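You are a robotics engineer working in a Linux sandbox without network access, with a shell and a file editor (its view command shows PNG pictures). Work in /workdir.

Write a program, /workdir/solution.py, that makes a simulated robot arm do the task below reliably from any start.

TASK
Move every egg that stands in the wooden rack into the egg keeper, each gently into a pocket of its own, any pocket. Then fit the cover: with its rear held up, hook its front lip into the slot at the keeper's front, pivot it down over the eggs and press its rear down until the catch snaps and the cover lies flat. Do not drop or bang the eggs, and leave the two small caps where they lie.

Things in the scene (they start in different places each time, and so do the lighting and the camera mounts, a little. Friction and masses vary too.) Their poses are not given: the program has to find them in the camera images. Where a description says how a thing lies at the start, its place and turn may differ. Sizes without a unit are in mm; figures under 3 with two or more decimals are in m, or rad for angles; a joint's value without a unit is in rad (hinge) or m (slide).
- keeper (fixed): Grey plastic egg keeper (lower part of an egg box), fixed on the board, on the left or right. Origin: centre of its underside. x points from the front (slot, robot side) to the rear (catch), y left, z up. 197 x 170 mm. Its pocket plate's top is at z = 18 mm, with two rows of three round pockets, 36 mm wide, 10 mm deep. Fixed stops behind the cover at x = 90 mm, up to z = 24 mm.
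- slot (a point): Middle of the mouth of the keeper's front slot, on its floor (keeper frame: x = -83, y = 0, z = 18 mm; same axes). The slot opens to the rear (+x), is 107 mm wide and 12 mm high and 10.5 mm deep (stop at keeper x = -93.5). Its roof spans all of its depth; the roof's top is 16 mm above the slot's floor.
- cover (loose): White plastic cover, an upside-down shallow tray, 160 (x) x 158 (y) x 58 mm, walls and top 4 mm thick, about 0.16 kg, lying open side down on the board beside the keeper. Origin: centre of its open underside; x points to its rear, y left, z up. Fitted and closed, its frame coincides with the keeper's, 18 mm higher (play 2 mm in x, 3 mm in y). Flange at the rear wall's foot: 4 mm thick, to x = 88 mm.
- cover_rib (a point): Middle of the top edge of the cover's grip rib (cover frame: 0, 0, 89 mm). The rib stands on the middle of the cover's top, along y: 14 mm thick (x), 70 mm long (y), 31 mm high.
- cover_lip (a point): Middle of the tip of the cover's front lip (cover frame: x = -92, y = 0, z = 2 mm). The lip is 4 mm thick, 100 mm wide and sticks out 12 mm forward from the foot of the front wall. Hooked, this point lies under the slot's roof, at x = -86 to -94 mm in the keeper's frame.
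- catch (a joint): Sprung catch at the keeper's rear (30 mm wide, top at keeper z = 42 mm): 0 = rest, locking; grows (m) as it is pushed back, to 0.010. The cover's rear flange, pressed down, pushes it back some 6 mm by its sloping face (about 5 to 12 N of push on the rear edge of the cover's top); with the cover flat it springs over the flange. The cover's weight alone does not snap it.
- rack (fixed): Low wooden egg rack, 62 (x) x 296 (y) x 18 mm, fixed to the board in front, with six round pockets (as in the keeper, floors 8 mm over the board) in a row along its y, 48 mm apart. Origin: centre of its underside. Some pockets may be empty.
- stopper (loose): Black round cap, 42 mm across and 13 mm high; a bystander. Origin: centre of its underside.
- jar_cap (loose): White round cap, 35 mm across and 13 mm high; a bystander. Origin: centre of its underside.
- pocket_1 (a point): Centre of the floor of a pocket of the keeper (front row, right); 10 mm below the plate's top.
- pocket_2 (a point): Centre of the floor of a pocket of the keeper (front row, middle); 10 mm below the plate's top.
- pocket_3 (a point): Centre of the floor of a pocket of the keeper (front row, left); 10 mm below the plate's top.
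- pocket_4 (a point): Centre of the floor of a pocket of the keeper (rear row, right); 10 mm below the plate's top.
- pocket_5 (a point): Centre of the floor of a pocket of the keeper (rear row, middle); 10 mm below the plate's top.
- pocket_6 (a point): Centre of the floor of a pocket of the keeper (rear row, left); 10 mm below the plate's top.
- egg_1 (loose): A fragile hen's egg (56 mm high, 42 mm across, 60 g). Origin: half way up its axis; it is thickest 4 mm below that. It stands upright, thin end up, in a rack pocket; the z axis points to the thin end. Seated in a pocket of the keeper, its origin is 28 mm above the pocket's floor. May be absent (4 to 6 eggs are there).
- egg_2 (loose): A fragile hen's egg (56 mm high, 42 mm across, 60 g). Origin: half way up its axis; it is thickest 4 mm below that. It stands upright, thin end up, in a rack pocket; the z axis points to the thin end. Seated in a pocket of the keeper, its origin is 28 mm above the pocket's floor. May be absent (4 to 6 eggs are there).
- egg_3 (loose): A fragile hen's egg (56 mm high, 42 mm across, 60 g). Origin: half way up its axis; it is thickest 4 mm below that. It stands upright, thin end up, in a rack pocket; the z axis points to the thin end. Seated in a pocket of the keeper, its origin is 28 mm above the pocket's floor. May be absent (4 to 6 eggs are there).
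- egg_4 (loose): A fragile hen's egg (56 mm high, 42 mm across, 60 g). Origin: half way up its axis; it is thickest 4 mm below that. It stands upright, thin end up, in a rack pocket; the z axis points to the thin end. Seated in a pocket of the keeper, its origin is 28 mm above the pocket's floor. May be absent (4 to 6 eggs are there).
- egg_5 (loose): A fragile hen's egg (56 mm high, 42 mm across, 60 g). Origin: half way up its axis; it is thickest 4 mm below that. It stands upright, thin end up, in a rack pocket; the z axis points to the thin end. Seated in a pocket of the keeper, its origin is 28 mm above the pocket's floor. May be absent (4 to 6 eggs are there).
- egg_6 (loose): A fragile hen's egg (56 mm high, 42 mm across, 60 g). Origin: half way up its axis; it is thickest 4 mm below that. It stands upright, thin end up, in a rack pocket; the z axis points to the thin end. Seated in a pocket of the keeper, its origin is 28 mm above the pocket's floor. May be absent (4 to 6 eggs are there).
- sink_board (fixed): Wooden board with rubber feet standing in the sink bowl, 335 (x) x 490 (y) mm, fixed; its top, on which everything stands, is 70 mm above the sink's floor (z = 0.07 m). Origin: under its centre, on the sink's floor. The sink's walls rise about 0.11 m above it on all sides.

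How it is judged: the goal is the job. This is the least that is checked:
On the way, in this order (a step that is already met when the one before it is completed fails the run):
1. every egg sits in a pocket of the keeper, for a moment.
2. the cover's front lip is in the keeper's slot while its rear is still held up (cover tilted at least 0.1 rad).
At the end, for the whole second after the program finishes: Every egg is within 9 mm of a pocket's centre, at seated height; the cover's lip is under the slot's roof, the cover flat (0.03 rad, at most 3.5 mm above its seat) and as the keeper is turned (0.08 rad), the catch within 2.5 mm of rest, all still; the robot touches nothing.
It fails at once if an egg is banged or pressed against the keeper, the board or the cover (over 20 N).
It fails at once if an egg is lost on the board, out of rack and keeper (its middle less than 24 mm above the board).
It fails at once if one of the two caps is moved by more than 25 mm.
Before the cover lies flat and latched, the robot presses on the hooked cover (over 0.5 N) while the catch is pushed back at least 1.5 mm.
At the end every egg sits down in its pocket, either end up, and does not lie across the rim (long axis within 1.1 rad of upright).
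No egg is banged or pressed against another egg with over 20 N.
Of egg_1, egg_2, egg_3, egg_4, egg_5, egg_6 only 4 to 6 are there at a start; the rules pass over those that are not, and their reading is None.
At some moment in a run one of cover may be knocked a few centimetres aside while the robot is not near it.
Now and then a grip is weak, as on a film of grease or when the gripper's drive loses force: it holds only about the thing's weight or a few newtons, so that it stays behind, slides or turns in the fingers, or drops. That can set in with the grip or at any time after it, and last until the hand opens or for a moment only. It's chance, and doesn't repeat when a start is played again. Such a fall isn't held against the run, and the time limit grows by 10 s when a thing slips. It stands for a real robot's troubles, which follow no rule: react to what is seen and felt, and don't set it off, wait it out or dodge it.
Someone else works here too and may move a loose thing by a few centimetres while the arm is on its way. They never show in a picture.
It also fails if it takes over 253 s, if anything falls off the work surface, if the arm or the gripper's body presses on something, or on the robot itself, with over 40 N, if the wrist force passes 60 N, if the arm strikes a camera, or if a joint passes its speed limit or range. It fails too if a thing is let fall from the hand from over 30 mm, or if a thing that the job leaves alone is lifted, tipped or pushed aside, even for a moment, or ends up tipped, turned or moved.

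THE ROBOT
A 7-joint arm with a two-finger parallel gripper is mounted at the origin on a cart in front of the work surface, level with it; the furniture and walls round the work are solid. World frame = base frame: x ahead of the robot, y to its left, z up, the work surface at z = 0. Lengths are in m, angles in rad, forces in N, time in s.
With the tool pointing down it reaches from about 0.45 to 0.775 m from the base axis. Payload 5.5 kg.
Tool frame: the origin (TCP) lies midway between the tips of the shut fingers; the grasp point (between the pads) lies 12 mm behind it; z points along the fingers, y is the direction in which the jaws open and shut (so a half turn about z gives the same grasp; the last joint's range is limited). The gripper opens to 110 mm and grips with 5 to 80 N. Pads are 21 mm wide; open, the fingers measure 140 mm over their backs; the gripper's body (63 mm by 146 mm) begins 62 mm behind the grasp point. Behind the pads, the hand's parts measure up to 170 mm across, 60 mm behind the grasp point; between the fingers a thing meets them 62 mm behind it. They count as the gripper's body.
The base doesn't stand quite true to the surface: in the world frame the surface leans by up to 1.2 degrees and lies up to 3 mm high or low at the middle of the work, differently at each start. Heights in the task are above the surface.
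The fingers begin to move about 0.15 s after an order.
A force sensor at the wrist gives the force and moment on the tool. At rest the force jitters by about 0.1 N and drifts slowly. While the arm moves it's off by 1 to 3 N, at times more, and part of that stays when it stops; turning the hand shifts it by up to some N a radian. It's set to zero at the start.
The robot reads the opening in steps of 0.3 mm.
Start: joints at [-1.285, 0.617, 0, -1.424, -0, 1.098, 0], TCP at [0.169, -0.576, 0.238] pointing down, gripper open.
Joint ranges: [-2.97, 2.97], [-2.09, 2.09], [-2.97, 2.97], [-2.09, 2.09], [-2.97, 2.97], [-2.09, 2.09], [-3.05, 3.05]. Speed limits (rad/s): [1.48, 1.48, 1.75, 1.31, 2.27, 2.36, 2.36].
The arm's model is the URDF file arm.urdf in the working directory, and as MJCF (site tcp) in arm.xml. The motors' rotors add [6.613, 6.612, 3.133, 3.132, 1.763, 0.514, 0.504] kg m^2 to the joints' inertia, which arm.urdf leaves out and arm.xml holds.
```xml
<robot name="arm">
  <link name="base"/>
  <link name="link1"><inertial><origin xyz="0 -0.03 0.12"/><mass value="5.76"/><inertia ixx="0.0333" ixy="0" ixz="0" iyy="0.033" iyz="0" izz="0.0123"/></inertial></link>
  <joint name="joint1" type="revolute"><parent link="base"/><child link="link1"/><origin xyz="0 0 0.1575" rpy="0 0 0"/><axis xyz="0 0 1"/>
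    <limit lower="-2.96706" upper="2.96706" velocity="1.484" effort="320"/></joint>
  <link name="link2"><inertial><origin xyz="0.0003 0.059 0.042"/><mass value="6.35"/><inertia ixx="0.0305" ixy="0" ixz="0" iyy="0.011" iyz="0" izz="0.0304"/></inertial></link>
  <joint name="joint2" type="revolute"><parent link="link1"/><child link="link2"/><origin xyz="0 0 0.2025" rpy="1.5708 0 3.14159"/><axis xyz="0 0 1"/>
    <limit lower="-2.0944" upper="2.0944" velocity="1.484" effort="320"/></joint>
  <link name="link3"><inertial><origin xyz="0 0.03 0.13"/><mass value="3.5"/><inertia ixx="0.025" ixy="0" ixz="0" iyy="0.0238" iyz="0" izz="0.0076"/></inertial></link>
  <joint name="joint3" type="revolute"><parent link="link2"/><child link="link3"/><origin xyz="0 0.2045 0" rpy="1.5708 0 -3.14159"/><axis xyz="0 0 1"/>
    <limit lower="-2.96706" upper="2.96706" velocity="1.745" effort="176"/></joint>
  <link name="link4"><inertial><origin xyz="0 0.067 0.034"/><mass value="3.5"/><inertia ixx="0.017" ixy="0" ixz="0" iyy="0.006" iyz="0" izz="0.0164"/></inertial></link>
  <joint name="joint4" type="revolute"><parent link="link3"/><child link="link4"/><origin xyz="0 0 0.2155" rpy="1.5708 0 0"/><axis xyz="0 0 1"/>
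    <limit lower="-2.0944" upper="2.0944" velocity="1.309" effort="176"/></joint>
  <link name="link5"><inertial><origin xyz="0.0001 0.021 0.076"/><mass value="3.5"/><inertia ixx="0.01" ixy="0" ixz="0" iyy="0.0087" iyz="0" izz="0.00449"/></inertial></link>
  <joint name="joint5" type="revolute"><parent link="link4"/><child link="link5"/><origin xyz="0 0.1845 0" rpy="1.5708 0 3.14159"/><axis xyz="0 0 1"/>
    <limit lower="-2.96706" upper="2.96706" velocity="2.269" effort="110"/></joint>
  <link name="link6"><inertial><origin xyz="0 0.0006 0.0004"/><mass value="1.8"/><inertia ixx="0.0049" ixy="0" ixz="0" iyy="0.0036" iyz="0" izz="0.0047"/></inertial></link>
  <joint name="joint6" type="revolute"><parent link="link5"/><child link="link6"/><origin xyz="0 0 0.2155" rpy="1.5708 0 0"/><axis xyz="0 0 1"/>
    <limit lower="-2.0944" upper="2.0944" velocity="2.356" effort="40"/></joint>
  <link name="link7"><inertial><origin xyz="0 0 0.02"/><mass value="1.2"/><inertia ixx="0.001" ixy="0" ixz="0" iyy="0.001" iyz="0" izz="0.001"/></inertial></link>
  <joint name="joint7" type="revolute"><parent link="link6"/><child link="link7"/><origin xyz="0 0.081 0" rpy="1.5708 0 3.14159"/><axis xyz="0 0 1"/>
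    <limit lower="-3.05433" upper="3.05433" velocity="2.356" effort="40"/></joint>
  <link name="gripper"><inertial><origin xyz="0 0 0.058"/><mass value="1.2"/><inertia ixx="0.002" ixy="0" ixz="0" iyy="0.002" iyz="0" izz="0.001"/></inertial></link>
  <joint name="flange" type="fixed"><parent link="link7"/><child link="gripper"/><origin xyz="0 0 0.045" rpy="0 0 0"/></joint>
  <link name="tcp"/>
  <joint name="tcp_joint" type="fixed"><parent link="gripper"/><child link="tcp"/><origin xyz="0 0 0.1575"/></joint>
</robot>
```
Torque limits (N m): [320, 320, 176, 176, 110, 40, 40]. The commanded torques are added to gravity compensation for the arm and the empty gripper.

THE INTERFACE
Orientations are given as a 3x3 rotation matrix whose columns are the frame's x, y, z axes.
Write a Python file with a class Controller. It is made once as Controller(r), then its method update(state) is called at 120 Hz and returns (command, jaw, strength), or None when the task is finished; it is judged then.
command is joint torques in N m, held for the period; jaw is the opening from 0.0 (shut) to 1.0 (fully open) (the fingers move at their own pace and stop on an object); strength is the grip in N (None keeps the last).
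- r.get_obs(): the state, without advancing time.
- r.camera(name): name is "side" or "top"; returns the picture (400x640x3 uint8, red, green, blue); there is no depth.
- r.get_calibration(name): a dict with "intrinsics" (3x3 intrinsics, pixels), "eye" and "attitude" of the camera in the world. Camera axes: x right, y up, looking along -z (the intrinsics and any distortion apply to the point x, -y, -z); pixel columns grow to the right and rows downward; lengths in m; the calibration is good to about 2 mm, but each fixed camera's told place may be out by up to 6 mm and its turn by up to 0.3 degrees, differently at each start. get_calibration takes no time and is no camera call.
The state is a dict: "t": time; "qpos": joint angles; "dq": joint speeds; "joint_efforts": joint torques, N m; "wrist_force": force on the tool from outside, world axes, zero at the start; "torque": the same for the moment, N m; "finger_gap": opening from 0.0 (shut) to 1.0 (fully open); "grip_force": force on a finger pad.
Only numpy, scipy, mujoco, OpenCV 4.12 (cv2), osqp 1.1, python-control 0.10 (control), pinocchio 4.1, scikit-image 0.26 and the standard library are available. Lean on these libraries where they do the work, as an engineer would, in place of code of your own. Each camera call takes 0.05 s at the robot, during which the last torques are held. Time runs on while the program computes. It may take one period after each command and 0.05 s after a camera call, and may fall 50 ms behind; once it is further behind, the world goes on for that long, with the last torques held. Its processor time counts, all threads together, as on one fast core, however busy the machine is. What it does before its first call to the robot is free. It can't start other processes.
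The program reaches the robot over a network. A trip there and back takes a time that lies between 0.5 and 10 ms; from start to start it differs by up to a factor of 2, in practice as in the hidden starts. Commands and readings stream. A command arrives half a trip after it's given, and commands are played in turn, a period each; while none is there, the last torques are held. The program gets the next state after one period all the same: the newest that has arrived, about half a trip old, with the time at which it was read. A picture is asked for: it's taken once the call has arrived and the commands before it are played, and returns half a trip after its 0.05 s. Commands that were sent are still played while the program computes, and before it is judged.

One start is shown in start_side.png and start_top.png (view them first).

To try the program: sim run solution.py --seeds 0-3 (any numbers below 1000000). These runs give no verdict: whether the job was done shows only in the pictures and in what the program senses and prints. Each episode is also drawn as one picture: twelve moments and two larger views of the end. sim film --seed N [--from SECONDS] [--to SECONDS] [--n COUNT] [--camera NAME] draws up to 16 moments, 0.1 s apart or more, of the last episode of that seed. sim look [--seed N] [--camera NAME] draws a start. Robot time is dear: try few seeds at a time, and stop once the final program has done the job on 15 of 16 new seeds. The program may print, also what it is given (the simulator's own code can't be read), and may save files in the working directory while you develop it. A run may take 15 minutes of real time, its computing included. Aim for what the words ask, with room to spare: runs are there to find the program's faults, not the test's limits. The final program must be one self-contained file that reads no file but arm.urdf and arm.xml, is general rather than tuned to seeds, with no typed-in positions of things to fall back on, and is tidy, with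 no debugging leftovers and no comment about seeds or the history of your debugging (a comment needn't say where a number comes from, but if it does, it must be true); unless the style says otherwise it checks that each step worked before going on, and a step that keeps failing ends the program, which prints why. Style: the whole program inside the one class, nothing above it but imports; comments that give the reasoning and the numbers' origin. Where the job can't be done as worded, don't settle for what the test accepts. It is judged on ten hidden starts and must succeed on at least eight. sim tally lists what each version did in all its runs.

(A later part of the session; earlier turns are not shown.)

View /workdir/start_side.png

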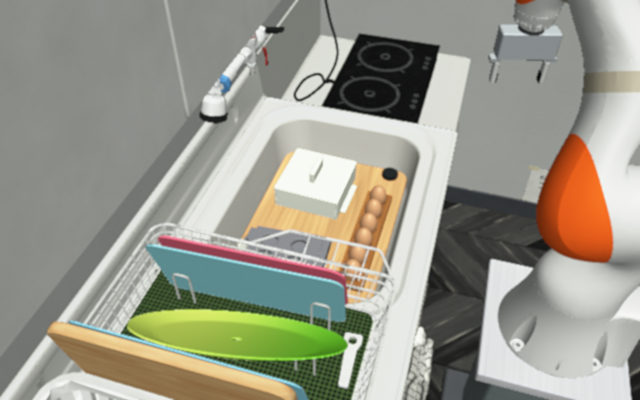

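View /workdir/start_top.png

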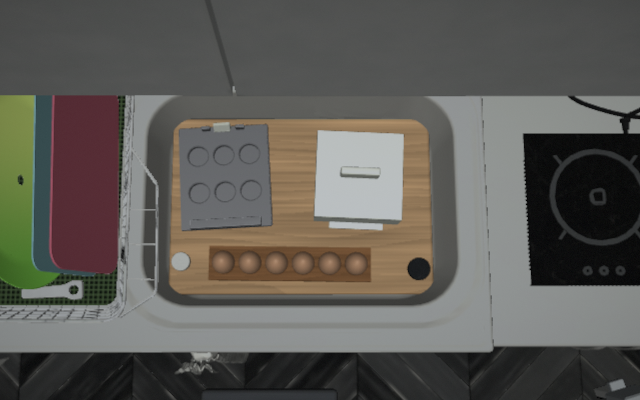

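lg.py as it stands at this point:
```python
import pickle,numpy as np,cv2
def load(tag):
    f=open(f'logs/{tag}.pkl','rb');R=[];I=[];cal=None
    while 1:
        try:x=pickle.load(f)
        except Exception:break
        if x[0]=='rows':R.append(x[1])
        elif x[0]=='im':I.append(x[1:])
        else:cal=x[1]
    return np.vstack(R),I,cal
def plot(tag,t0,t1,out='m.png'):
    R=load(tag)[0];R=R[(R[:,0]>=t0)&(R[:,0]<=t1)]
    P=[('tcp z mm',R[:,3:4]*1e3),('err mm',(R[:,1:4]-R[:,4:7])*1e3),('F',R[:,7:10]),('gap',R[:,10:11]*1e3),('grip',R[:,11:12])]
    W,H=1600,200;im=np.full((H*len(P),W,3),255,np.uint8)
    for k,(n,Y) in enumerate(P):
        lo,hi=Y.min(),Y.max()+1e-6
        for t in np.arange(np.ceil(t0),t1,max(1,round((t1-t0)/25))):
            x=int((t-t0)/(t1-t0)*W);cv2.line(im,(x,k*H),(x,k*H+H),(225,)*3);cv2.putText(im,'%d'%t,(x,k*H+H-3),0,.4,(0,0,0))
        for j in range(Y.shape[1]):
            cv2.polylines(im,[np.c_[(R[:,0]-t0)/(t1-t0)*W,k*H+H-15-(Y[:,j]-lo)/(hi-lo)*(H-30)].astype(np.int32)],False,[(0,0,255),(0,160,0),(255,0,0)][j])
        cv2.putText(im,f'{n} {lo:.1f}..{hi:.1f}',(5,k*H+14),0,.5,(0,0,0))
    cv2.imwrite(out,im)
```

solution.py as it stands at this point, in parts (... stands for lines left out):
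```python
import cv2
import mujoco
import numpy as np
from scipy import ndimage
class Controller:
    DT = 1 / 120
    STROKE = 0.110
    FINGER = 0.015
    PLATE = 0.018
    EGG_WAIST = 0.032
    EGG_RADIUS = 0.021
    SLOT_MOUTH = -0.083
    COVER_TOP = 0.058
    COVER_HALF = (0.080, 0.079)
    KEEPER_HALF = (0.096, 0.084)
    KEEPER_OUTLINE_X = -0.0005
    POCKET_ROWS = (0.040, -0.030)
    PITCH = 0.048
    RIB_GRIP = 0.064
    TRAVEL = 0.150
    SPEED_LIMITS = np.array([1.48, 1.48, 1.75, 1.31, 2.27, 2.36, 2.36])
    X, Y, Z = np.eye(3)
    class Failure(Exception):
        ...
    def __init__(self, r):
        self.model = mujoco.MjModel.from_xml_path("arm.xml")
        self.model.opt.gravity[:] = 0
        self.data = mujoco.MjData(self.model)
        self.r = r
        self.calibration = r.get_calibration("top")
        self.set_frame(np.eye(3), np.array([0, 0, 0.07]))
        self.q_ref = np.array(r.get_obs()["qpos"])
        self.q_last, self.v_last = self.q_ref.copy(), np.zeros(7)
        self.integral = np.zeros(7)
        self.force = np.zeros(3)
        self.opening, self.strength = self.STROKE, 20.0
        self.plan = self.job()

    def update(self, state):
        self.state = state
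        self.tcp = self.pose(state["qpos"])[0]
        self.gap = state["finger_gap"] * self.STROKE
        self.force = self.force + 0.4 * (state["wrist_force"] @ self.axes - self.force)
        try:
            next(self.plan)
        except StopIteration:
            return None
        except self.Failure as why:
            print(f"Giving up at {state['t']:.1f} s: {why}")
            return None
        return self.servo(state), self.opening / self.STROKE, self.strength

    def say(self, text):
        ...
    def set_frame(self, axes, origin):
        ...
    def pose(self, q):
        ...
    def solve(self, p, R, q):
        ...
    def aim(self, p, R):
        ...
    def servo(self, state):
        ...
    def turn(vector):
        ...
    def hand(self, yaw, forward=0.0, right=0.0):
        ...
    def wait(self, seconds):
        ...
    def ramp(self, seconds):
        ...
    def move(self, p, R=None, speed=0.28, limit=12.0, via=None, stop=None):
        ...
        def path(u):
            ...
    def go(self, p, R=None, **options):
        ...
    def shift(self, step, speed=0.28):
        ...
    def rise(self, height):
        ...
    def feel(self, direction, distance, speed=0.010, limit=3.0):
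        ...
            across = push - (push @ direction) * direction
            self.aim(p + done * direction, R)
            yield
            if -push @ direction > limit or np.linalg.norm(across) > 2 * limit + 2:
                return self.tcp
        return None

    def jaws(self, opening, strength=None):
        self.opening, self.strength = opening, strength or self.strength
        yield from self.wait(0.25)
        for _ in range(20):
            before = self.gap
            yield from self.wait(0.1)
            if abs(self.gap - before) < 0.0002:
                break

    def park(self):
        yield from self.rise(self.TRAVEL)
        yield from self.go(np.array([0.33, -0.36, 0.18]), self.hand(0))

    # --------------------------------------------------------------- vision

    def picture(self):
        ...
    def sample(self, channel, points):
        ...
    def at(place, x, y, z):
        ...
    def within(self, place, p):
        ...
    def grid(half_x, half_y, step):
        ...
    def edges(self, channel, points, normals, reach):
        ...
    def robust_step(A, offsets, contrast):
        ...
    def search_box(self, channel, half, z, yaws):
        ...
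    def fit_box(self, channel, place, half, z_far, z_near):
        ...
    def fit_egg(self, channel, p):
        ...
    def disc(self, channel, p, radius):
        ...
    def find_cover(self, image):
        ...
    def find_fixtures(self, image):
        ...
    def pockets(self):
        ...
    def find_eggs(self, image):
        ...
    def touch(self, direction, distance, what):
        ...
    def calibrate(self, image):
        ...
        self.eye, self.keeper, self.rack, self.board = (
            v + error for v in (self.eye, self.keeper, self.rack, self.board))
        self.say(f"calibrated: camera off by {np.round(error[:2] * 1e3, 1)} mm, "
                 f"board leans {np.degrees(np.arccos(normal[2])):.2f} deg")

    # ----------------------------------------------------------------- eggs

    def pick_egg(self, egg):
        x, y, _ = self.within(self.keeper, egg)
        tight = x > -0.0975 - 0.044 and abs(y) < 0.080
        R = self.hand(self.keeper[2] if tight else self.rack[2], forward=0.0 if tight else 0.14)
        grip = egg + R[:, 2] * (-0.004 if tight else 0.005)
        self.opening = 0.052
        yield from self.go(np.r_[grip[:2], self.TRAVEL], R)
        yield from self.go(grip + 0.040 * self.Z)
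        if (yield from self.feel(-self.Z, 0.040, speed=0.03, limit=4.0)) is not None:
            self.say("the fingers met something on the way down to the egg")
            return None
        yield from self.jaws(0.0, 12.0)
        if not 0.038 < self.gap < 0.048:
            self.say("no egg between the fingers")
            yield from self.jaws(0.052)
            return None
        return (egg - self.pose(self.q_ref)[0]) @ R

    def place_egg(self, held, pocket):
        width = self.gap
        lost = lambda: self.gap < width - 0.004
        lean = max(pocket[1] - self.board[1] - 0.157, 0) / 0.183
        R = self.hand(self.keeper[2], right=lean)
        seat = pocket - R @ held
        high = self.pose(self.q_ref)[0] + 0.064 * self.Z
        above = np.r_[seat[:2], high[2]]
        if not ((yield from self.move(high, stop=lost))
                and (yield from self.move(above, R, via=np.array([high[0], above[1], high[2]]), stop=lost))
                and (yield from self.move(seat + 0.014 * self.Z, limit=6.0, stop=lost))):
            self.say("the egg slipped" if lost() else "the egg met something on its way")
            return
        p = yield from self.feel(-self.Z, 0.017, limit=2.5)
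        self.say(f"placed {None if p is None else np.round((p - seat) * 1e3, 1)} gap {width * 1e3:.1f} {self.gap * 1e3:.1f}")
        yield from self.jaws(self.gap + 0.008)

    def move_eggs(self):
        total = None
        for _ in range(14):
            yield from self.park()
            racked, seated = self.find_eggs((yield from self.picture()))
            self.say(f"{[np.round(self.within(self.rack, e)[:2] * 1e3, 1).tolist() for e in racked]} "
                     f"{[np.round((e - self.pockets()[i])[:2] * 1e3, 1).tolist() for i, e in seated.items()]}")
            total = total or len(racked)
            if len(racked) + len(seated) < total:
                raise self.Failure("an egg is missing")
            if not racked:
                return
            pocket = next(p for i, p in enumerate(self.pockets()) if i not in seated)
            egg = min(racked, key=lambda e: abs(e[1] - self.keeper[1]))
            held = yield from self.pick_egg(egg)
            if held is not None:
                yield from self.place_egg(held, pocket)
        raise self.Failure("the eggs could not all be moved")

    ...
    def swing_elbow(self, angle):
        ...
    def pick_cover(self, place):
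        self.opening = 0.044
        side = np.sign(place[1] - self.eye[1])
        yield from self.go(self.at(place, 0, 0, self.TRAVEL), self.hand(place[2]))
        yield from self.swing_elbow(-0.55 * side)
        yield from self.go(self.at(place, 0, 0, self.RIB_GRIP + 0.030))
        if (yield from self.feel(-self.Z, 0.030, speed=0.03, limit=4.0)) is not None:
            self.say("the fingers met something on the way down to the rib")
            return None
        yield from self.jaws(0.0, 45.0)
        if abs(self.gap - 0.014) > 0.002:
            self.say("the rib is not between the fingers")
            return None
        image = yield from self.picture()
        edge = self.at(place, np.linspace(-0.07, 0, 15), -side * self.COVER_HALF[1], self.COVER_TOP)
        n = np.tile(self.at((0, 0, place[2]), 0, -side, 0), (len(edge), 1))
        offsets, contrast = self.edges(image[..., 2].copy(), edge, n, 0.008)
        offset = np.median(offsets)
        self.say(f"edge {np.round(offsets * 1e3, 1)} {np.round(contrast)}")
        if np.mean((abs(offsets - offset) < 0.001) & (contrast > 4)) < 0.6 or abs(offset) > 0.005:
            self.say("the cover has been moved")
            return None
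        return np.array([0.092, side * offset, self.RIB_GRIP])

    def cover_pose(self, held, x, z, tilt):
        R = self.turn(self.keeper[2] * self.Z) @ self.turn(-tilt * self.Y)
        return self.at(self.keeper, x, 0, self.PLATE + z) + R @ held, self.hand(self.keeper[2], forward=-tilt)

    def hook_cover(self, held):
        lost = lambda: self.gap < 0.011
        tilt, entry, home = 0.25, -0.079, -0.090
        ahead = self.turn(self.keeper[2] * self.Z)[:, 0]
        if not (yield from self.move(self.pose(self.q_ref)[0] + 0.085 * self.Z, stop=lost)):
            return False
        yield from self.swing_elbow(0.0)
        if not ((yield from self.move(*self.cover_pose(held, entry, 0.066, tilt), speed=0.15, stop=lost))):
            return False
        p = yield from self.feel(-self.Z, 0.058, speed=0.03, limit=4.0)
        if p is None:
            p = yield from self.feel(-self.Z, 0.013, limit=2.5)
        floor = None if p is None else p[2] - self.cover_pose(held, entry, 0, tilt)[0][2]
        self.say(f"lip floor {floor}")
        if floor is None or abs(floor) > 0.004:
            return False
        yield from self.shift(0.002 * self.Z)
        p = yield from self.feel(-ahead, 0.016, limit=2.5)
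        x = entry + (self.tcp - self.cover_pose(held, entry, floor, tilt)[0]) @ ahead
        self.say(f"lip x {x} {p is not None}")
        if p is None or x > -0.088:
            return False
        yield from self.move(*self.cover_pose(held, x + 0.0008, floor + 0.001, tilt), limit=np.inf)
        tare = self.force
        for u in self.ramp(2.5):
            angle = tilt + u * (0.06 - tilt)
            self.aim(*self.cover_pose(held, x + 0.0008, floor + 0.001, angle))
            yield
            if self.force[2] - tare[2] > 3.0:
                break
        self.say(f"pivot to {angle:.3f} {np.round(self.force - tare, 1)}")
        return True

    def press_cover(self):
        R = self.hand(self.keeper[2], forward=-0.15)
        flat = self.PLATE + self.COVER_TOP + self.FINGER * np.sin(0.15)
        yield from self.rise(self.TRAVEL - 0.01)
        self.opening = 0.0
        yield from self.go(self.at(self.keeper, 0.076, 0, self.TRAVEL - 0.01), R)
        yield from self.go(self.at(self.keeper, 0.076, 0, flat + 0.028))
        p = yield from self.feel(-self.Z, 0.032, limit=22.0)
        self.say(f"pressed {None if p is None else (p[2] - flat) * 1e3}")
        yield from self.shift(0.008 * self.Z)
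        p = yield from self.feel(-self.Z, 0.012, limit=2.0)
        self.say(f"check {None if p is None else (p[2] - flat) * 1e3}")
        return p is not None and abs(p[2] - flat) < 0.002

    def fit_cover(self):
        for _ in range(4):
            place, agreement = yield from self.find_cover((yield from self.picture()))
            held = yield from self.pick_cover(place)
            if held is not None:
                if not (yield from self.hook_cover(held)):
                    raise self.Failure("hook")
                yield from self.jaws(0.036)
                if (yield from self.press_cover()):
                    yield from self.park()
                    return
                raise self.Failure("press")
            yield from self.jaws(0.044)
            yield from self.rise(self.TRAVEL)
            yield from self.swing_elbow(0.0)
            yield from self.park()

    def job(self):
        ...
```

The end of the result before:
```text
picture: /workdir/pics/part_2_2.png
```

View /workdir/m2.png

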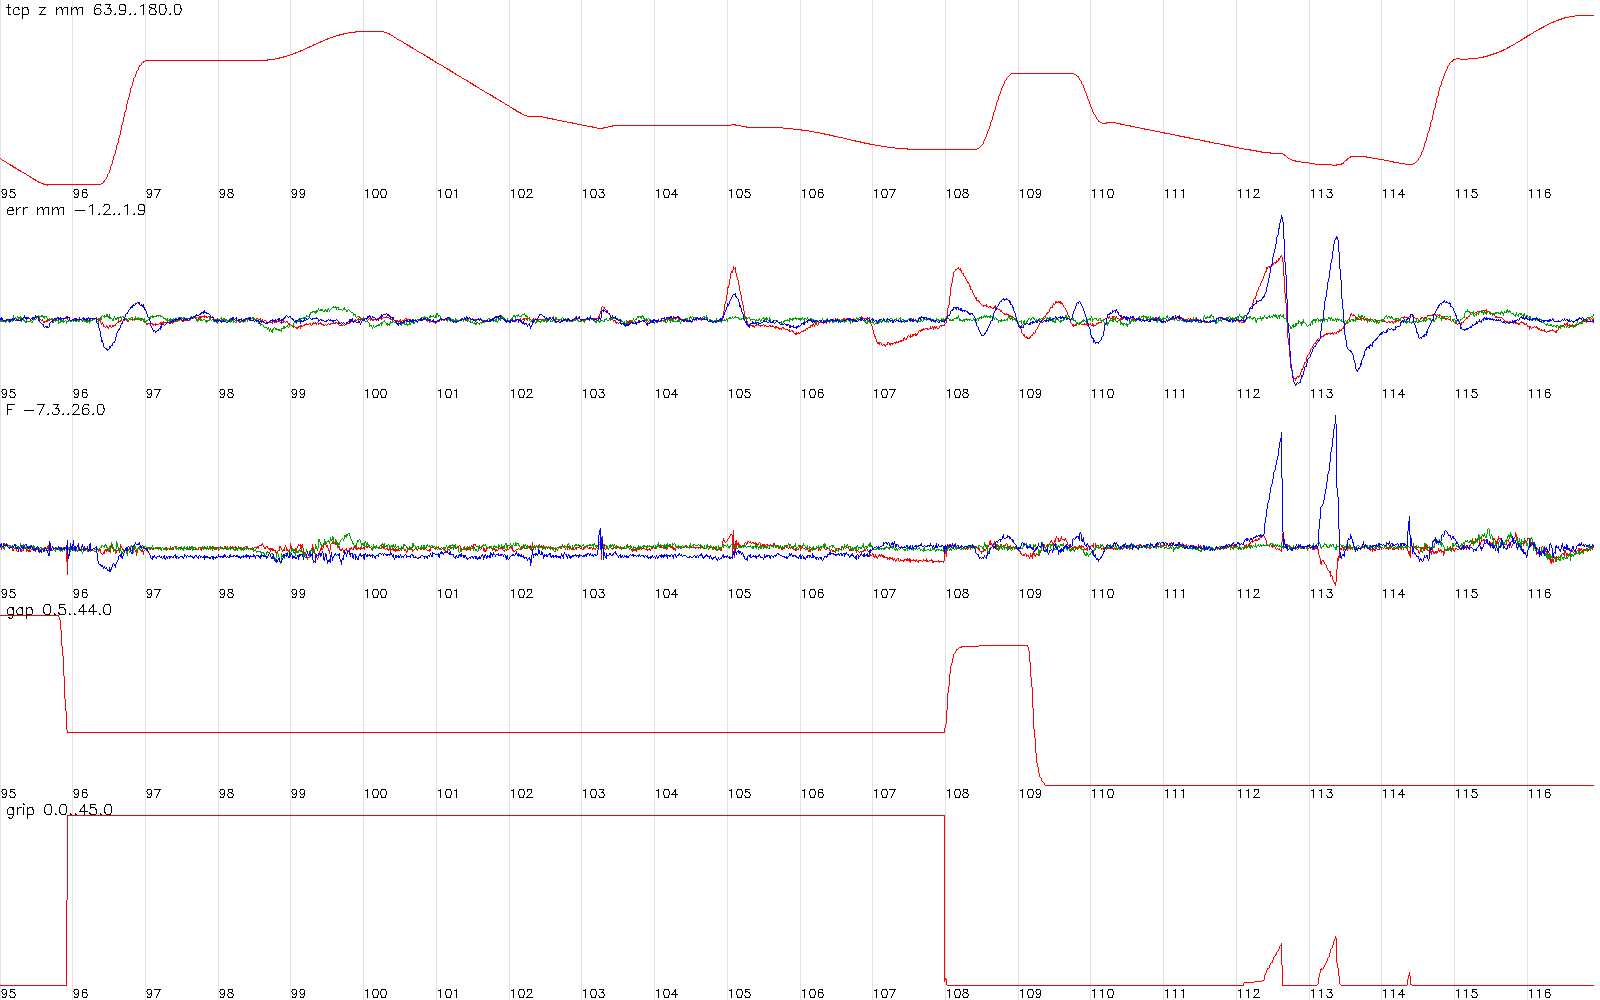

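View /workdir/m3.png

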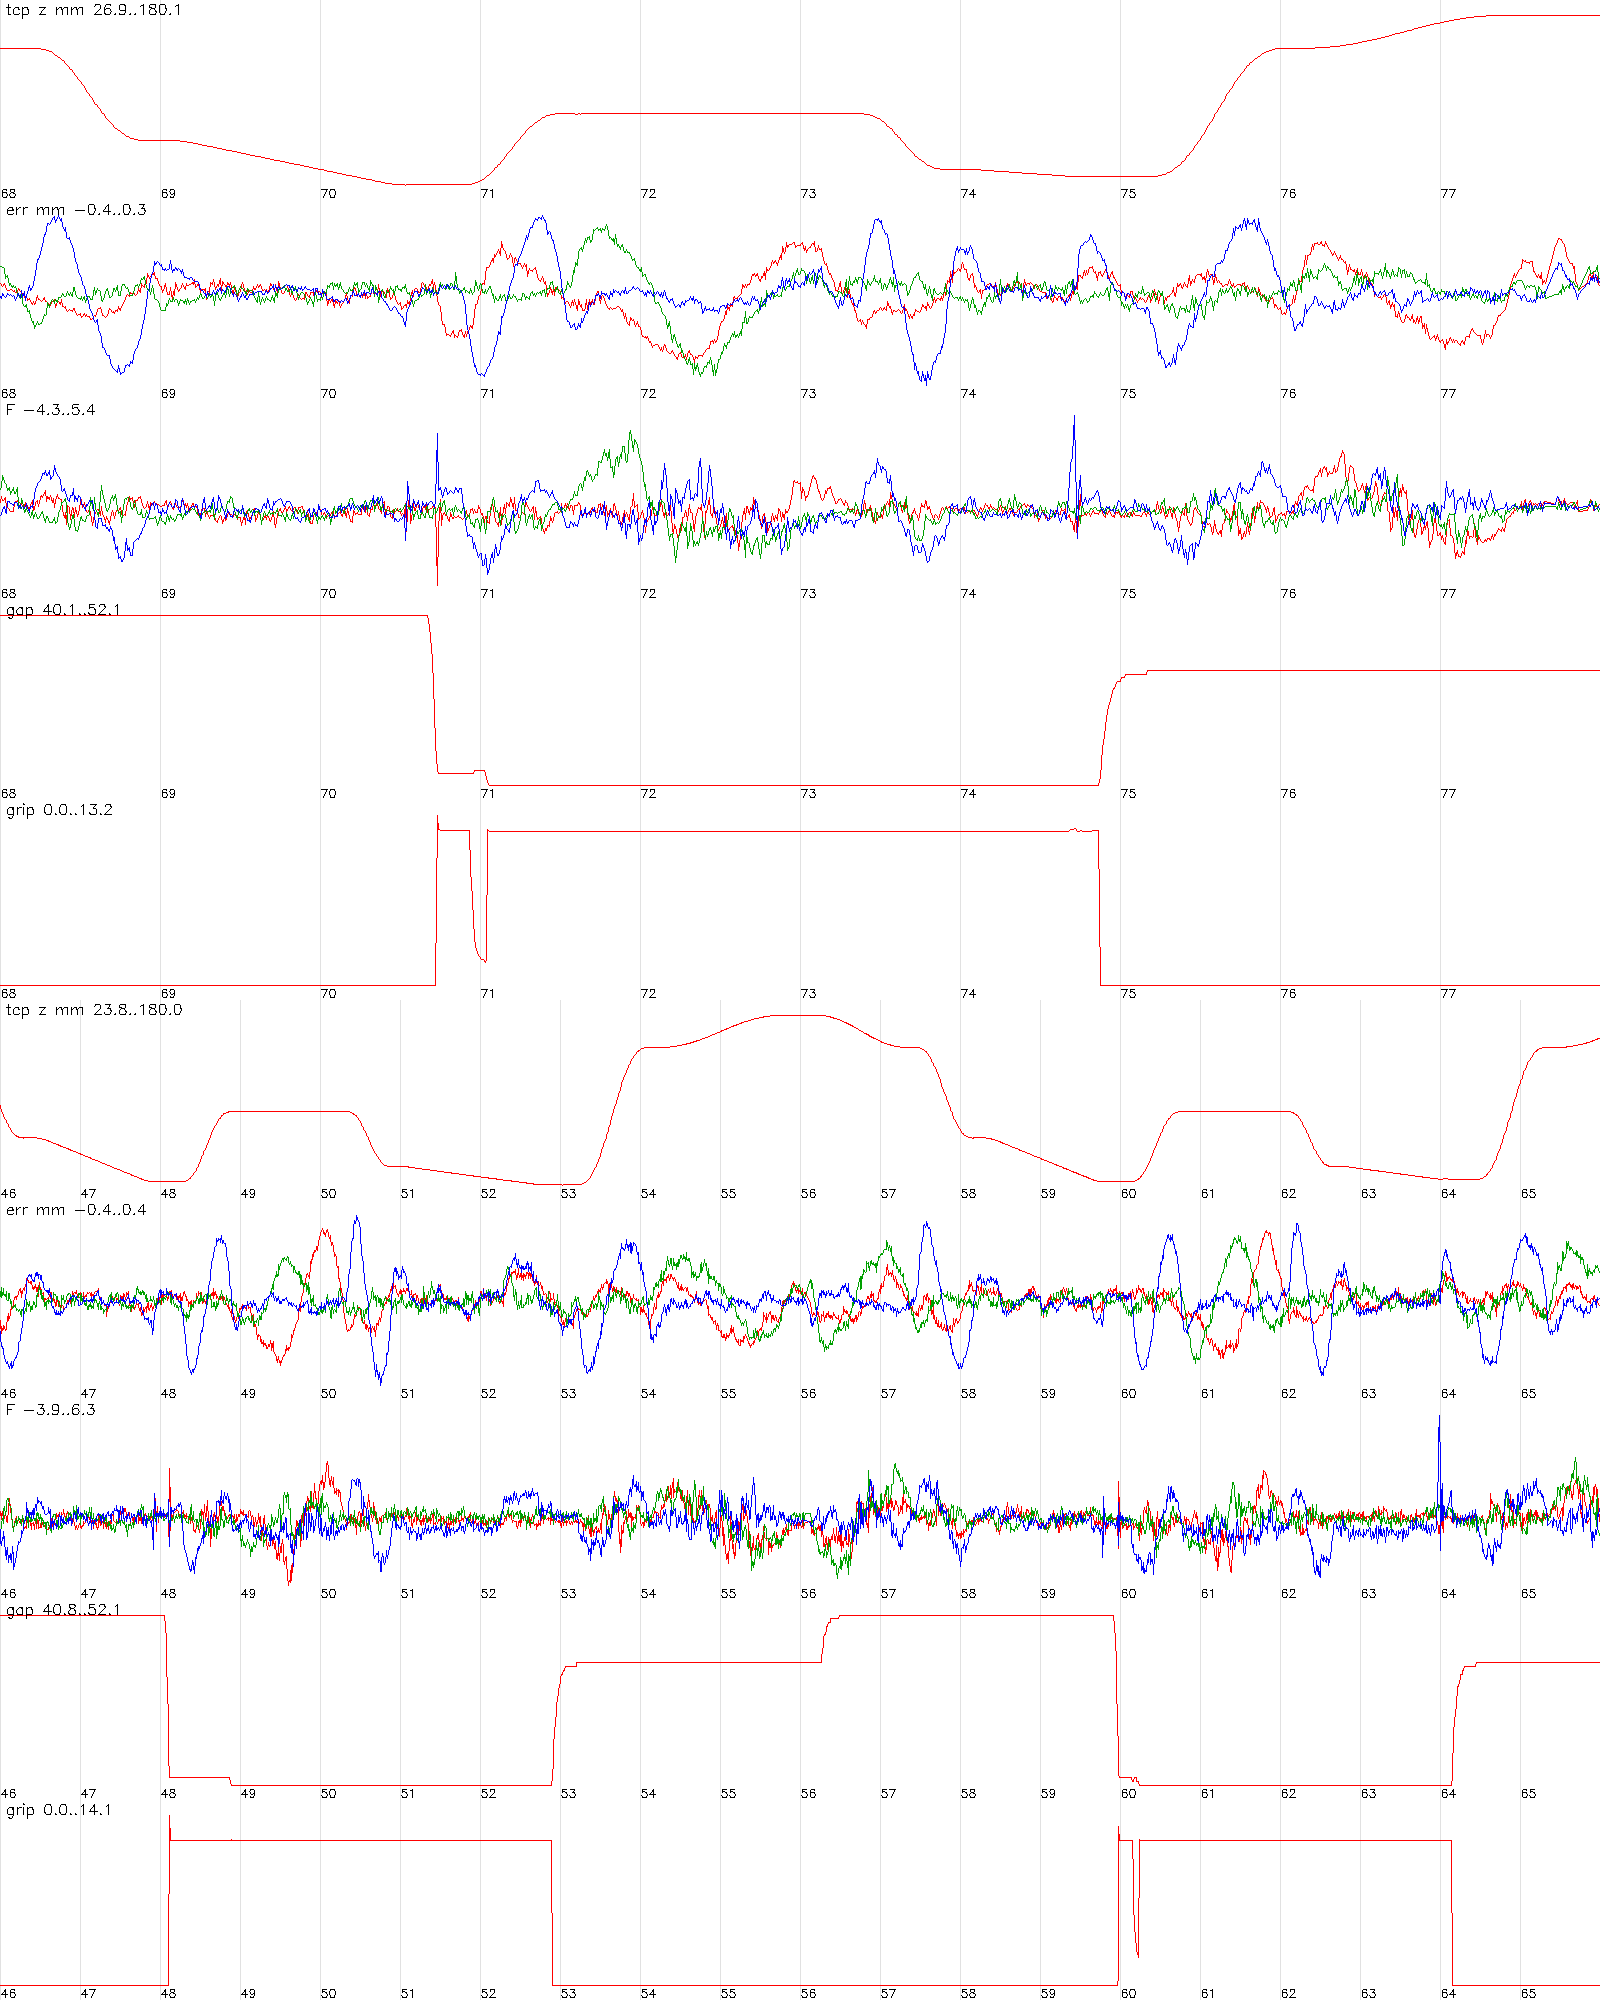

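```bash
cd /workdir; python -c "
from lg import *
np.set_printoptions(precision=2,suppress=True,linewidth=200)
for tag,a,b in(('34619662',112,113.45),('30409403',99.2,100.9)):
  R=load(tag)[0];R=R[(R[:,0]>a)&(R[:,0]<b)][::5]
  print(np.c_[R[:,0],R[:,1]*1e3,R[:,3]*1e3-78.2,R[:,7:10]])
"
```

View /workdir/pics/part_2_2.png

```text
[[112.01 667.31  11.26   0.39   0.2    0.46]
 [112.05 667.28  10.82  -0.06   0.57   0.57]
 [112.09 667.29  10.43  -0.07  -0.13   0.63]
 [112.13 667.34  10.03   0.59  -0.22   1.71]
 [112.17 667.48   9.73   0.84   0.26   1.31]
 [112.22 667.57   9.38   1.08  -0.04   1.39]
 [112.26 667.71   9.05   1.64   0.23   1.88]
 [112.3  667.87   8.68   1.55   0.56   2.42]
 [112.34 667.99   8.28   2.     0.1    2.42]
 [112.38 668.13   7.93   2.19   0.32   2.7 ]
 [112.42 668.26   7.69   0.49   0.38   7.89]
 [112.47 668.3    7.55   0.69   0.78  10.94]
 [112.51 668.33   7.41   0.33   0.4   13.62]
 [112.55 668.37   7.23  -0.33   0.16  16.41]
 [112.59 668.42   7.09  -0.29   0.24  20.01]
 [112.63 668.44   6.87   2.83   0.02   4.82]
 [112.67 667.71   5.51   0.38   0.18   0.05]
 [112.72 666.91   4.01   0.13   0.37  -0.45]
 [112.76 666.41   2.87  -0.09  -0.43  -0.59]
 [112.8  666.23   2.18   0.03  -0.06  -0.18]
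 [112.84 666.28   1.76  -0.35  -0.09   0.02]
 [112.88 666.33   1.38  -0.2   -0.18   0.29]
 [112.92 666.46   1.14   0.16   0.11   0.26]
 [112.97 666.61   0.86   0.26   0.26   0.22]
 [113.01 666.71   0.56   0.02   0.22   0.29]
 [113.05 666.81   0.27  -0.15  -0.06   0.18]
 [113.09 666.9   -0.07  -0.14   0.27   0.18]
 [113.13 666.98  -0.37  -1.11   0.64   2.55]
 [113.17 666.99  -0.53  -2.79  -0.18   8.05]
 [113.22 667.02  -0.54  -3.18   0.85  10.08]
 [113.26 667.04  -0.62  -4.36   0.08  14.01]
 [113.3  667.06  -0.67  -5.63   0.37  18.11]
 [113.34 667.05  -0.73  -6.47   0.18  22.78]
 [113.38 667.07  -0.66  -6.02   0.55  12.75]
 [113.42 667.13  -0.32  -1.02   0.36   0.07]]
[[ 99.21 665.94  14.11   0.26  -0.06   0.41]
 [ 99.25 665.93  13.65   0.08   0.     0.41]
 [ 99.29 665.92  13.22  -0.09  -0.11   0.39]
 [ 99.33 665.96  12.85  -0.33  -0.26   0.72]
 [ 99.38 665.94  12.43  -0.44   0.05   0.19]
 [ 99.42 665.93  12.02  -0.44  -0.37   0.63]
 [ 99.46 665.94  11.62  -0.14  -0.53   0.47]
 [ 99.5  665.93  11.18  -0.23  -0.31  -0.11]
 [ 99.54 665.95  10.81  -0.11  -0.44  -0.25]
 [ 99.58 665.98  10.43  -0.38  -0.36   1.27]
 [ 99.62 666.08  10.05   0.11  -0.54   1.85]
 [ 99.67 666.24   9.75   0.31   0.07   2.15]
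 [ 99.71 666.34   9.4    0.71   0.05   2.68]
 [ 99.75 666.46   9.06   0.95  -0.03   2.26]
 [ 99.79 666.61   8.71   1.4   -0.27   2.66]
 [ 99.83 666.76   8.33   1.91  -0.24   2.77]
 [ 99.88 666.86   7.92   2.3    0.08   4.46]
 [ 99.92 666.97   7.69   0.59   0.79   9.29]
 [ 99.96 667.02   7.58   0.6    0.39  11.93]
 [100.   667.05   7.47   0.2    0.57  14.91]
 [100.04 667.11   7.34  -0.66   0.81  17.11]
 [100.08 667.17   7.2   -0.97   1.07  20.2 ]
 [100.12 667.19   7.02   2.16   0.01   8.68]
 [100.17 666.5    5.67  -0.43   0.03   1.1 ]
 [100.21 665.69   4.06  -0.64  -0.58  -0.36]
 [100.25 665.13   2.79  -0.86  -0.79  -0.75]
 [100.29 664.87   1.99  -0.11  -1.02  -0.25]
 [100.33 664.81   1.47   0.13  -0.57   0.12]
 [100.38 664.88   1.12   0.04  -0.78   0.38]
 [100.42 665.06   0.91   0.19  -0.08   0.68]
 [100.46 665.13   0.6    0.09  -0.53   0.37]
 [100.5  665.19   0.32  -0.14  -0.07  -0.12]
 [100.54 665.25   0.04   0.21  -0.12   0.22]
 [100.58 665.35  -0.27  -0.18  -0.11   1.01]
 [100.62 665.4   -0.44  -2.88  -0.19   7.36]
 [100.67 665.36  -0.49  -2.78   0.09   9.22]
 [100.71 665.38  -0.51  -4.01   0.14  12.13]
 [100.75 665.41  -0.55  -5.18   1.04  15.88]
 [100.79 665.45  -0.61  -6.47   0.02  19.44]
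 [100.83 665.46  -0.68  -7.91   0.95  24.52]
 [100.88 665.54  -0.4   -2.57   0.01   4.82]]
```

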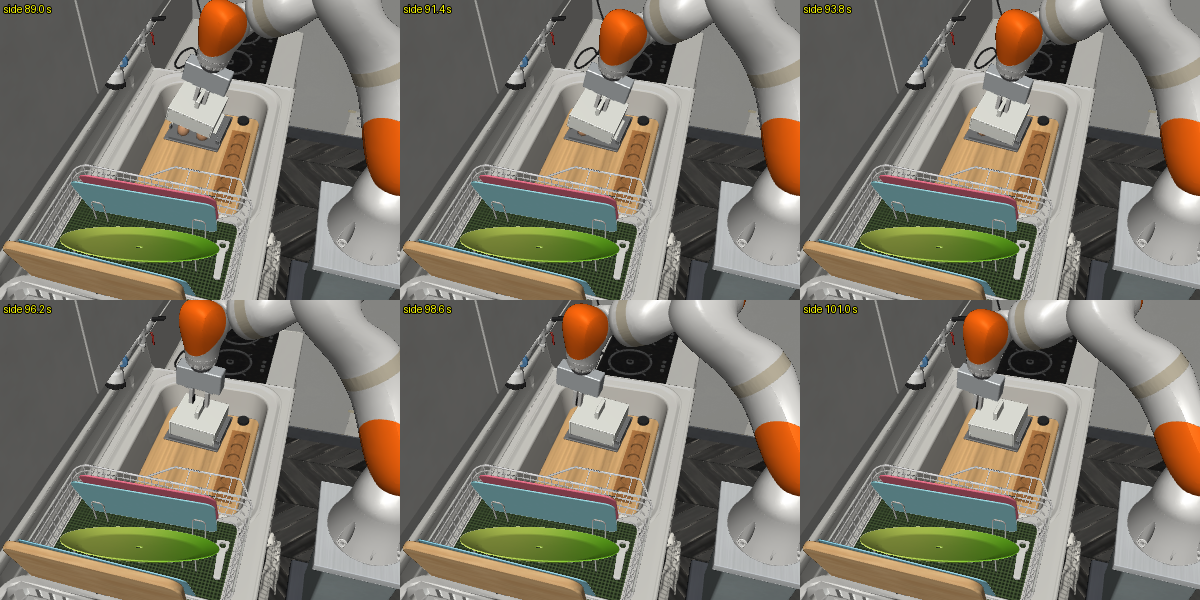

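```bash
cd /workdir; python - <<'E'
s=open('solution.py').read()
def rep(a,b):
    global s
    assert s.count(a)==1,(a,s.count(a)); s=s.replace(a,b)
rep('''        self.plan = self.job()
''','''        self.held_width, self.weak, self.reserve = None, False, 0.0
        self.plan = self.job()
''')
rep('''        try:
            next(self.plan)
''','''        if self.held_width and not self.weak and (
                state["grip_force"] < 0.7 * self.strength or abs(self.gap - self.held_width) > 0.0005):
            self.weak, self.strength = True, self.reserve
            self.say("the grip is weak")
        try:
            next(self.plan)
''')
rep('''    def jaws(self, opening, strength=None):
        self.opening, self.strength = opening, strength or self.strength
''','''    def jaws(self, opening):
        self.opening, self.held_width = opening, None
''')
rep('''    def park(self):''','''    def grip(self, width, tolerance, strength, reserve):
        self.strength, self.reserve, self.weak = strength, reserve, False
        yield from self.jaws(0.0)
        if abs(self.gap - width) < tolerance:
            self.held_width = self.gap
        return self.held_width is not None

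    def lost(self):
        return self.gap < self.held_width - 0.005

    def park(self):''')
a=s.index("    def pick_egg("); b=s.index("    def move_eggs(")
s=s[:a]+'''    def pick_egg(self, egg):
        x, y, _ = self.within(self.keeper, egg)
        tight = x > -0.0975 - 0.043 and abs(y) < 0.080
        R = self.hand(self.keeper[2] if tight else self.rack[2], forward=0.0 if tight else 0.14)
        grip = egg + R[:, 2] * (-0.004 if tight else 0.0075)
        self.opening = 0.052
        yield from self.go(np.r_[grip[:2], self.TRAVEL], R)
        yield from self.go(grip + 0.042 * self.Z)
        if (yield from self.feel(-self.Z, 0.042, speed=0.03, limit=4.0)) is not None:
            self.say("the fingers met something on the way down to the egg")
            return None
        if not (yield from self.grip(0.042, 0.004, 10.0, 19.0)):
            self.say("no egg between the fingers")
            yield from self.jaws(0.052)
            return None
        yield from self.move(grip + 0.068 * self.Z, stop=lambda: self.weak)
        if self.weak:
            yield from self.set_egg_down(grip)
            return None
        return (egg - grip) @ R

    def set_egg_down(self, seat):
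        if self.pose(self.q_ref)[0][2] > seat[2] + 0.016:
            yield from self.move(seat + 0.016 * self.Z, limit=8.0, stop=self.lost)
        if self.lost():
            self.say("the egg has slipped out of the fingers")
            return
        p = yield from self.feel(-self.Z, self.pose(self.q_ref)[0][2] - seat[2] + 0.002, limit=2.5)
        self.say(f"placed {None if p is None else np.round((p - seat) * 1e3, 1)} gap {self.held_width * 1e3:.1f} {self.gap * 1e3:.1f}")
        yield from self.jaws(self.held_width + 0.008)

    def place_egg(self, held, pocket):
        lean = max(pocket[1] - self.board[1] - 0.157, 0) / 0.183
        R = self.hand(self.keeper[2], right=lean)
        seat = pocket - R @ held
        start = self.pose(self.q_ref)[0]
        above = np.r_[seat[:2], start[2]]
        yield from self.go(above, R, via=np.array([start[0], above[1], start[2]]))
        yield from self.set_egg_down(seat)

'''+s[b:]
rep('''        yield from self.jaws(0.0, 45.0)
        if abs(self.gap - 0.014) > 0.002:
''','''        if not (yield from self.grip(0.014, 0.002, 45.0, 80.0)):
''')
rep('''        self.say(f"edge {np.round(offsets * 1e3, 1)} {np.round(contrast)}")
''','''        self.say(f"edge {offset * 1e3:.1f} {np.mean(abs(offsets - offset) < 0.001):.2f} {np.median(contrast):.0f}")
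''')
a=s.index("    def hook_cover("); b=s.index("    def fit_cover(")
s=s[:a]+'''    def hook_cover(self, held):
        lost = self.lost
        tilt, entry = 0.25, -0.079
        ahead = self.turn(self.keeper[2] * self.Z)[:, 0]
        if not (yield from self.move(self.pose(self.q_ref)[0] + 0.085 * self.Z, stop=lost)):
            return False
        yield from self.swing_elbow(0.0)
        if not ((yield from self.move(*self.cover_pose(held, entry, 0.066, tilt), speed=0.15, stop=lost))):
            return False
        p = yield from self.feel(-self.Z, 0.058, speed=0.03, limit=4.0)
        if p is None:
            p = yield from self.feel(-self.Z, 0.011, limit=2.5)
        floor = 0.0 if p is None else p[2] - self.cover_pose(held, entry, 0, tilt)[0][2]
        self.say(f"lip floor {floor * 1e3:.1f} {p is not None}")
        if lost() or floor > 0.012:
            return False
        held = held + floor / np.cos(tilt) * self.Z
        yield from self.shift(0.002 * self.Z)
        p = yield from self.feel(-ahead, 0.015 + floor * np.tan(tilt), limit=2.5)
        x = entry + (self.tcp - self.cover_pose(held, entry, 0, tilt)[0]) @ ahead
        self.say(f"lip x {x * 1e3:.1f} {p is not None}")
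        if lost() or x > -0.088:
            return False
        x = max(x + 0.0008, -0.092)
        yield from self.move(*self.cover_pose(held, x, 0.001, tilt), limit=np.inf)
        tare = self.force
        for u in self.ramp(2.5):
            angle = tilt + u * (0.075 - tilt)
            self.aim(*self.cover_pose(held, x, 0.001, angle))
            yield
            if np.linalg.norm(self.force - tare) > 5.0:
                break
        self.say(f"pivot to {angle:.3f} {np.round(self.force - tare, 1)}")
        return True

    def press_cover(self):
        R = self.hand(self.keeper[2], forward=-0.15)
        flat = self.PLATE + self.COVER_TOP + self.FINGER * np.sin(0.15)
        yield from self.rise(self.TRAVEL - 0.01)
        self.opening = 0.0
        yield from self.go(self.at(self.keeper, 0.080, 0, self.TRAVEL - 0.01), R)
        yield from self.go(self.at(self.keeper, 0.080, 0, flat + 0.026))
        p = yield from self.feel(-self.Z, 0.014, limit=12.0)
        if p is None:
            p = yield from self.feel(-self.Z, 0.011, limit=35.0)
        if p is None:
            p = yield from self.feel(-self.Z, 0.004, limit=12.0)
        self.say(f"pressed {None if p is None else (p[2] - flat) * 1e3}")
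        yield from self.shift(0.008 * self.Z)
        p = yield from self.feel(-self.Z, 0.012, limit=2.0)
        self.say(f"check {None if p is None else (p[2] - flat) * 1e3}")
        return p is not None and abs(p[2] - flat) < 0.002

'''+s[b:]
open('solution.py','w').write(s)
E
cat solution.py devtail.txt > dev.py; sim run dev.py --seeds 7,13,18,14 | grep -v '\[\[' 
```

```text
seed 7: ran (111.22 s)
  peaks (forces smoothed over 0.04 s; joint_speed as a share of its limit): {'wrist_N': 19.85, 'joint_speed': 0.75}; upsets: ['cover knocked at 12.3 s']
  printed:
    tag 31045257
      20.4 s  calibrated: camera off by [1.7 1.3] mm, board leans 1.07 deg
      31.4 s  placed [ 0.  -0.  -0.5] gap 41.6 41.6
      43.1 s  placed [ 0.  -0.1 -0.1] gap 40.8 40.8
      55.2 s  placed [ 0.1 -0.  -0.2] gap 41.1 41.1
      67.3 s  placed [-0.  -0.  -0.4] gap 41.4 41.4
      79.7 s  placed None gap 40.8 40.8
      89.0 s  edge 0.1 1.00 19
      96.1 s  lip floor -0.2 True
      97.9 s  lip x -92.1 True
     100.6 s  pivot to 0.075 [-3.5  0.4  1.3]
     106.2 s  pressed -0.652167507377302
     107.3 s  check -0.5281268252901178
     109.9 s  done
seed 13: ran (99.06 s)
  peaks (forces smoothed over 0.04 s; joint_speed as a share of its limit): {'wrist_N': 19.79, 'joint_speed': 0.75}; upsets: ['cover was moved 32 mm at 2.6 s', 'cover knocked at 51.2 s']
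  printed:
    tag 34064828
      20.8 s  calibrated: camera off by [-8.7 -2.8] mm, board leans 0.75 deg
      31.7 s  placed [ 0.  -0.  -0.2] gap 40.1 40.1
      43.4 s  placed [ 0.1  0.  -0.2] gap 40.8 40.8
      55.4 s  placed [ 0.1  0.  -0.3] gap 41.1 41.1
      67.5 s  placed [-0.   0.  -0.5] gap 41.4 41.4
      76.6 s  edge 0.0 1.00 18
      84.0 s  lip floor -0.3 True
      85.7 s  lip x -92.3 True
      88.5 s  pivot to 0.075 [-2.1  0.5  2.4]
      94.0 s  pressed -0.5913560821573238
      95.1 s  check -0.45700563864498056
      97.8 s  done
seed 18: ran (122.79 s)
  peaks (forces smoothed over 0.04 s; joint_speed as a share of its limit): {'wrist_N': 19.05, 'joint_speed': 0.74}; upsets: ['cover was moved 35 mm at 2.8 s', 'cover knocked at 20.1 s']
  printed:
    tag 27022316
      20.0 s  calibrated: camera off by [-1.  -3.9] mm, board leans 0.98 deg
      30.9 s  the grip is weak
      31.2 s  placed [ 0.   0.  -1.5] gap 41.1 40.6
      43.0 s  placed [ 0.  -0.  -0.4] gap 41.1 41.1
      55.2 s  placed None gap 41.1 40.8
      67.2 s  placed [ 0.1  0.4 -0. ] gap 41.1 41.1
      79.4 s  placed [ 0.   0.  -0.5] gap 41.1 41.1
      91.6 s  placed [ 0.   0.  -0.4] gap 41.1 41.1
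     100.9 s  edge -0.6 1.00 17
     107.7 s  lip floor -0.4 True
     109.5 s  lip x -92.1 True
     112.2 s  pivot to 0.075 [-3.2  0.8  1.3]
     117.8 s  pressed -0.636864279159835
     118.9 s  check -0.5583063961956125
     121.5 s  done
seed 14: ran (121.4 s)
  peaks (forces smoothed over 0.04 s; joint_speed as a share of its limit): {'wrist_N': 19.93, 'joint_speed': 0.74}; upsets: ['cover knocked at 19.4 s']
  printed:
    tag 28626107
      19.6 s  calibrated: camera off by [ 2.2 -6.1] mm, board leans 0.68 deg
      30.6 s  placed [ 0.  -0.  -0.5] gap 41.4 41.4
      42.2 s  placed [ 0.   0.  -0.2] gap 40.8 40.8
      54.1 s  placed [ 0.   0.  -0.3] gap 41.1 41.1
      66.0 s  placed [ 0.  -0.1 -0.5] gap 41.6 41.6
      78.1 s  placed [ 0.1 -0.  -0.1] gap 40.8 40.8
      90.1 s  placed [ 0.  -0.  -0.2] gap 41.1 41.1
      99.3 s  edge -0.2 1.00 19
     106.3 s  lip floor -0.2 True
     108.1 s  lip x -92.2 True
     110.9 s  pivot to 0.075 [-3.7 -0.4  1.9]
     116.4 s  pressed -0.5590966461870434
     117.5 s  check -0.4461620777190256
     120.1 s  done
seed 7 drawn, picture: /workdir/pics/film_34_7.png
seed 13 drawn, picture: /workdir/pics/film_34_13.png
seed 14 drawn, picture: /workdir/pics/film_34_14.png
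seed 18 drawn, picture: /workdir/pics/film_34_18.png
4 run
```

```bash
cd /workdir; python -c "
from lg import *
from scipy.signal import lfilter
np.set_printoptions(precision=2,suppress=True,linewidth=200)
for tag in ('34619662','30409403','31045257','34064828','27022316','28626107'):
  R,I,c=load(tag);F=lfilter([.4],[1,-.6],R[:,7:10],axis=0);v=np.linalg.norm(np.gradient(R[:,4:7],axis=0),axis=1)*120
  n=np.linalg.norm(F,axis=1)
  fast=(v>.06)&(R[:,3]>.05); slow=(v>.025)&(v<.035)&(R[:,3]>.03)
  d=abs(I[2][1].astype(float)-I[3][1])
  print(tag,'fast',n[fast].max(),'slow',np.percentile(n[slow],[50,99]),'maxdt',np.sort(np.diff(R[:,0]))[-14:],'imgdiff',np.percentile(d.max(2),[50,90]),[round(i[1][200:300,200:400].mean(),1) for i in I[:4]], 'q',abs(R[:,15:22]).max(0))
"
```

```text
34619662 fast 4.589187004804046 slow [0.59 2.27] maxdt [0.01 0.01 0.01 0.01 0.06 0.06 0.06 0.06 0.06 0.06 0.07 0.07 0.07 0.07] imgdiff [1. 2.] [np.float64(119.5), np.float64(122.9), np.float64(122.7), np.float64(124.3)] q [1.29 0.89 0.55 1.92 0.49 1.17 1.62]
30409403 fast 4.186237207208928 slow [0.67 2.41] maxdt [0.01 0.01 0.01 0.01 0.01 0.06 0.06 0.06 0.06 0.06 0.07 0.07 0.07 0.07] imgdiff [1. 2.] [np.float64(127.2), np.float64(128.7), np.float64(128.6), np.float64(128.2)] q [1.29 0.97 0.55 1.93 0.51 1.21 1.62]
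31045257 fast 5.091645911299564 slow [0.66 2.19] maxdt [0.01 0.01 0.01 0.01 0.01 0.07 0.07 0.07 0.07 0.07 0.07 0.07 0.07 0.08] imgdiff [1. 2.] [np.float64(110.1), np.float64(116.6), np.float64(116.1), np.float64(115.7)] q [1.29 0.89 0.55 1.92 0.47 1.17 1.76]
34064828 fast 4.93177371140703 slow [0.92 2.74] maxdt [0.01 0.01 0.01 0.01 0.01 0.01 0.06 0.06 0.06 0.06 0.06 0.06 0.07 0.07] imgdiff [1. 2.] [np.float64(115.0), np.float64(118.5), np.float64(118.3), np.float64(118.0)] q [1.29 0.95 0.55 1.96 0.5  1.23 1.8 ]
27022316 fast 4.240083638103 slow [0.64 2.19] maxdt [0.01 0.01 0.01 0.01 0.06 0.06 0.06 0.06 0.06 0.06 0.07 0.07 0.07 0.07] imgdiff [1. 2.] [np.float64(112.8), np.float64(114.7), np.float64(114.6), np.float64(114.6)] q [1.29 0.93 0.55 1.97 0.49 1.2  1.82]
28626107 fast 5.419215838806068 slow [0.62 2.88] maxdt [0.01 0.01 0.01 0.01 0.07 0.07 0.07 0.07 0.07 0.07 0.07 0.08 0.08 0.08] imgdiff [1. 2.] [np.float64(122.3), np.float64(122.3), np.float64(122.1), np.float64(121.8)] q [1.29 0.92 0.55 1.97 0.51 1.19 1.63]
```

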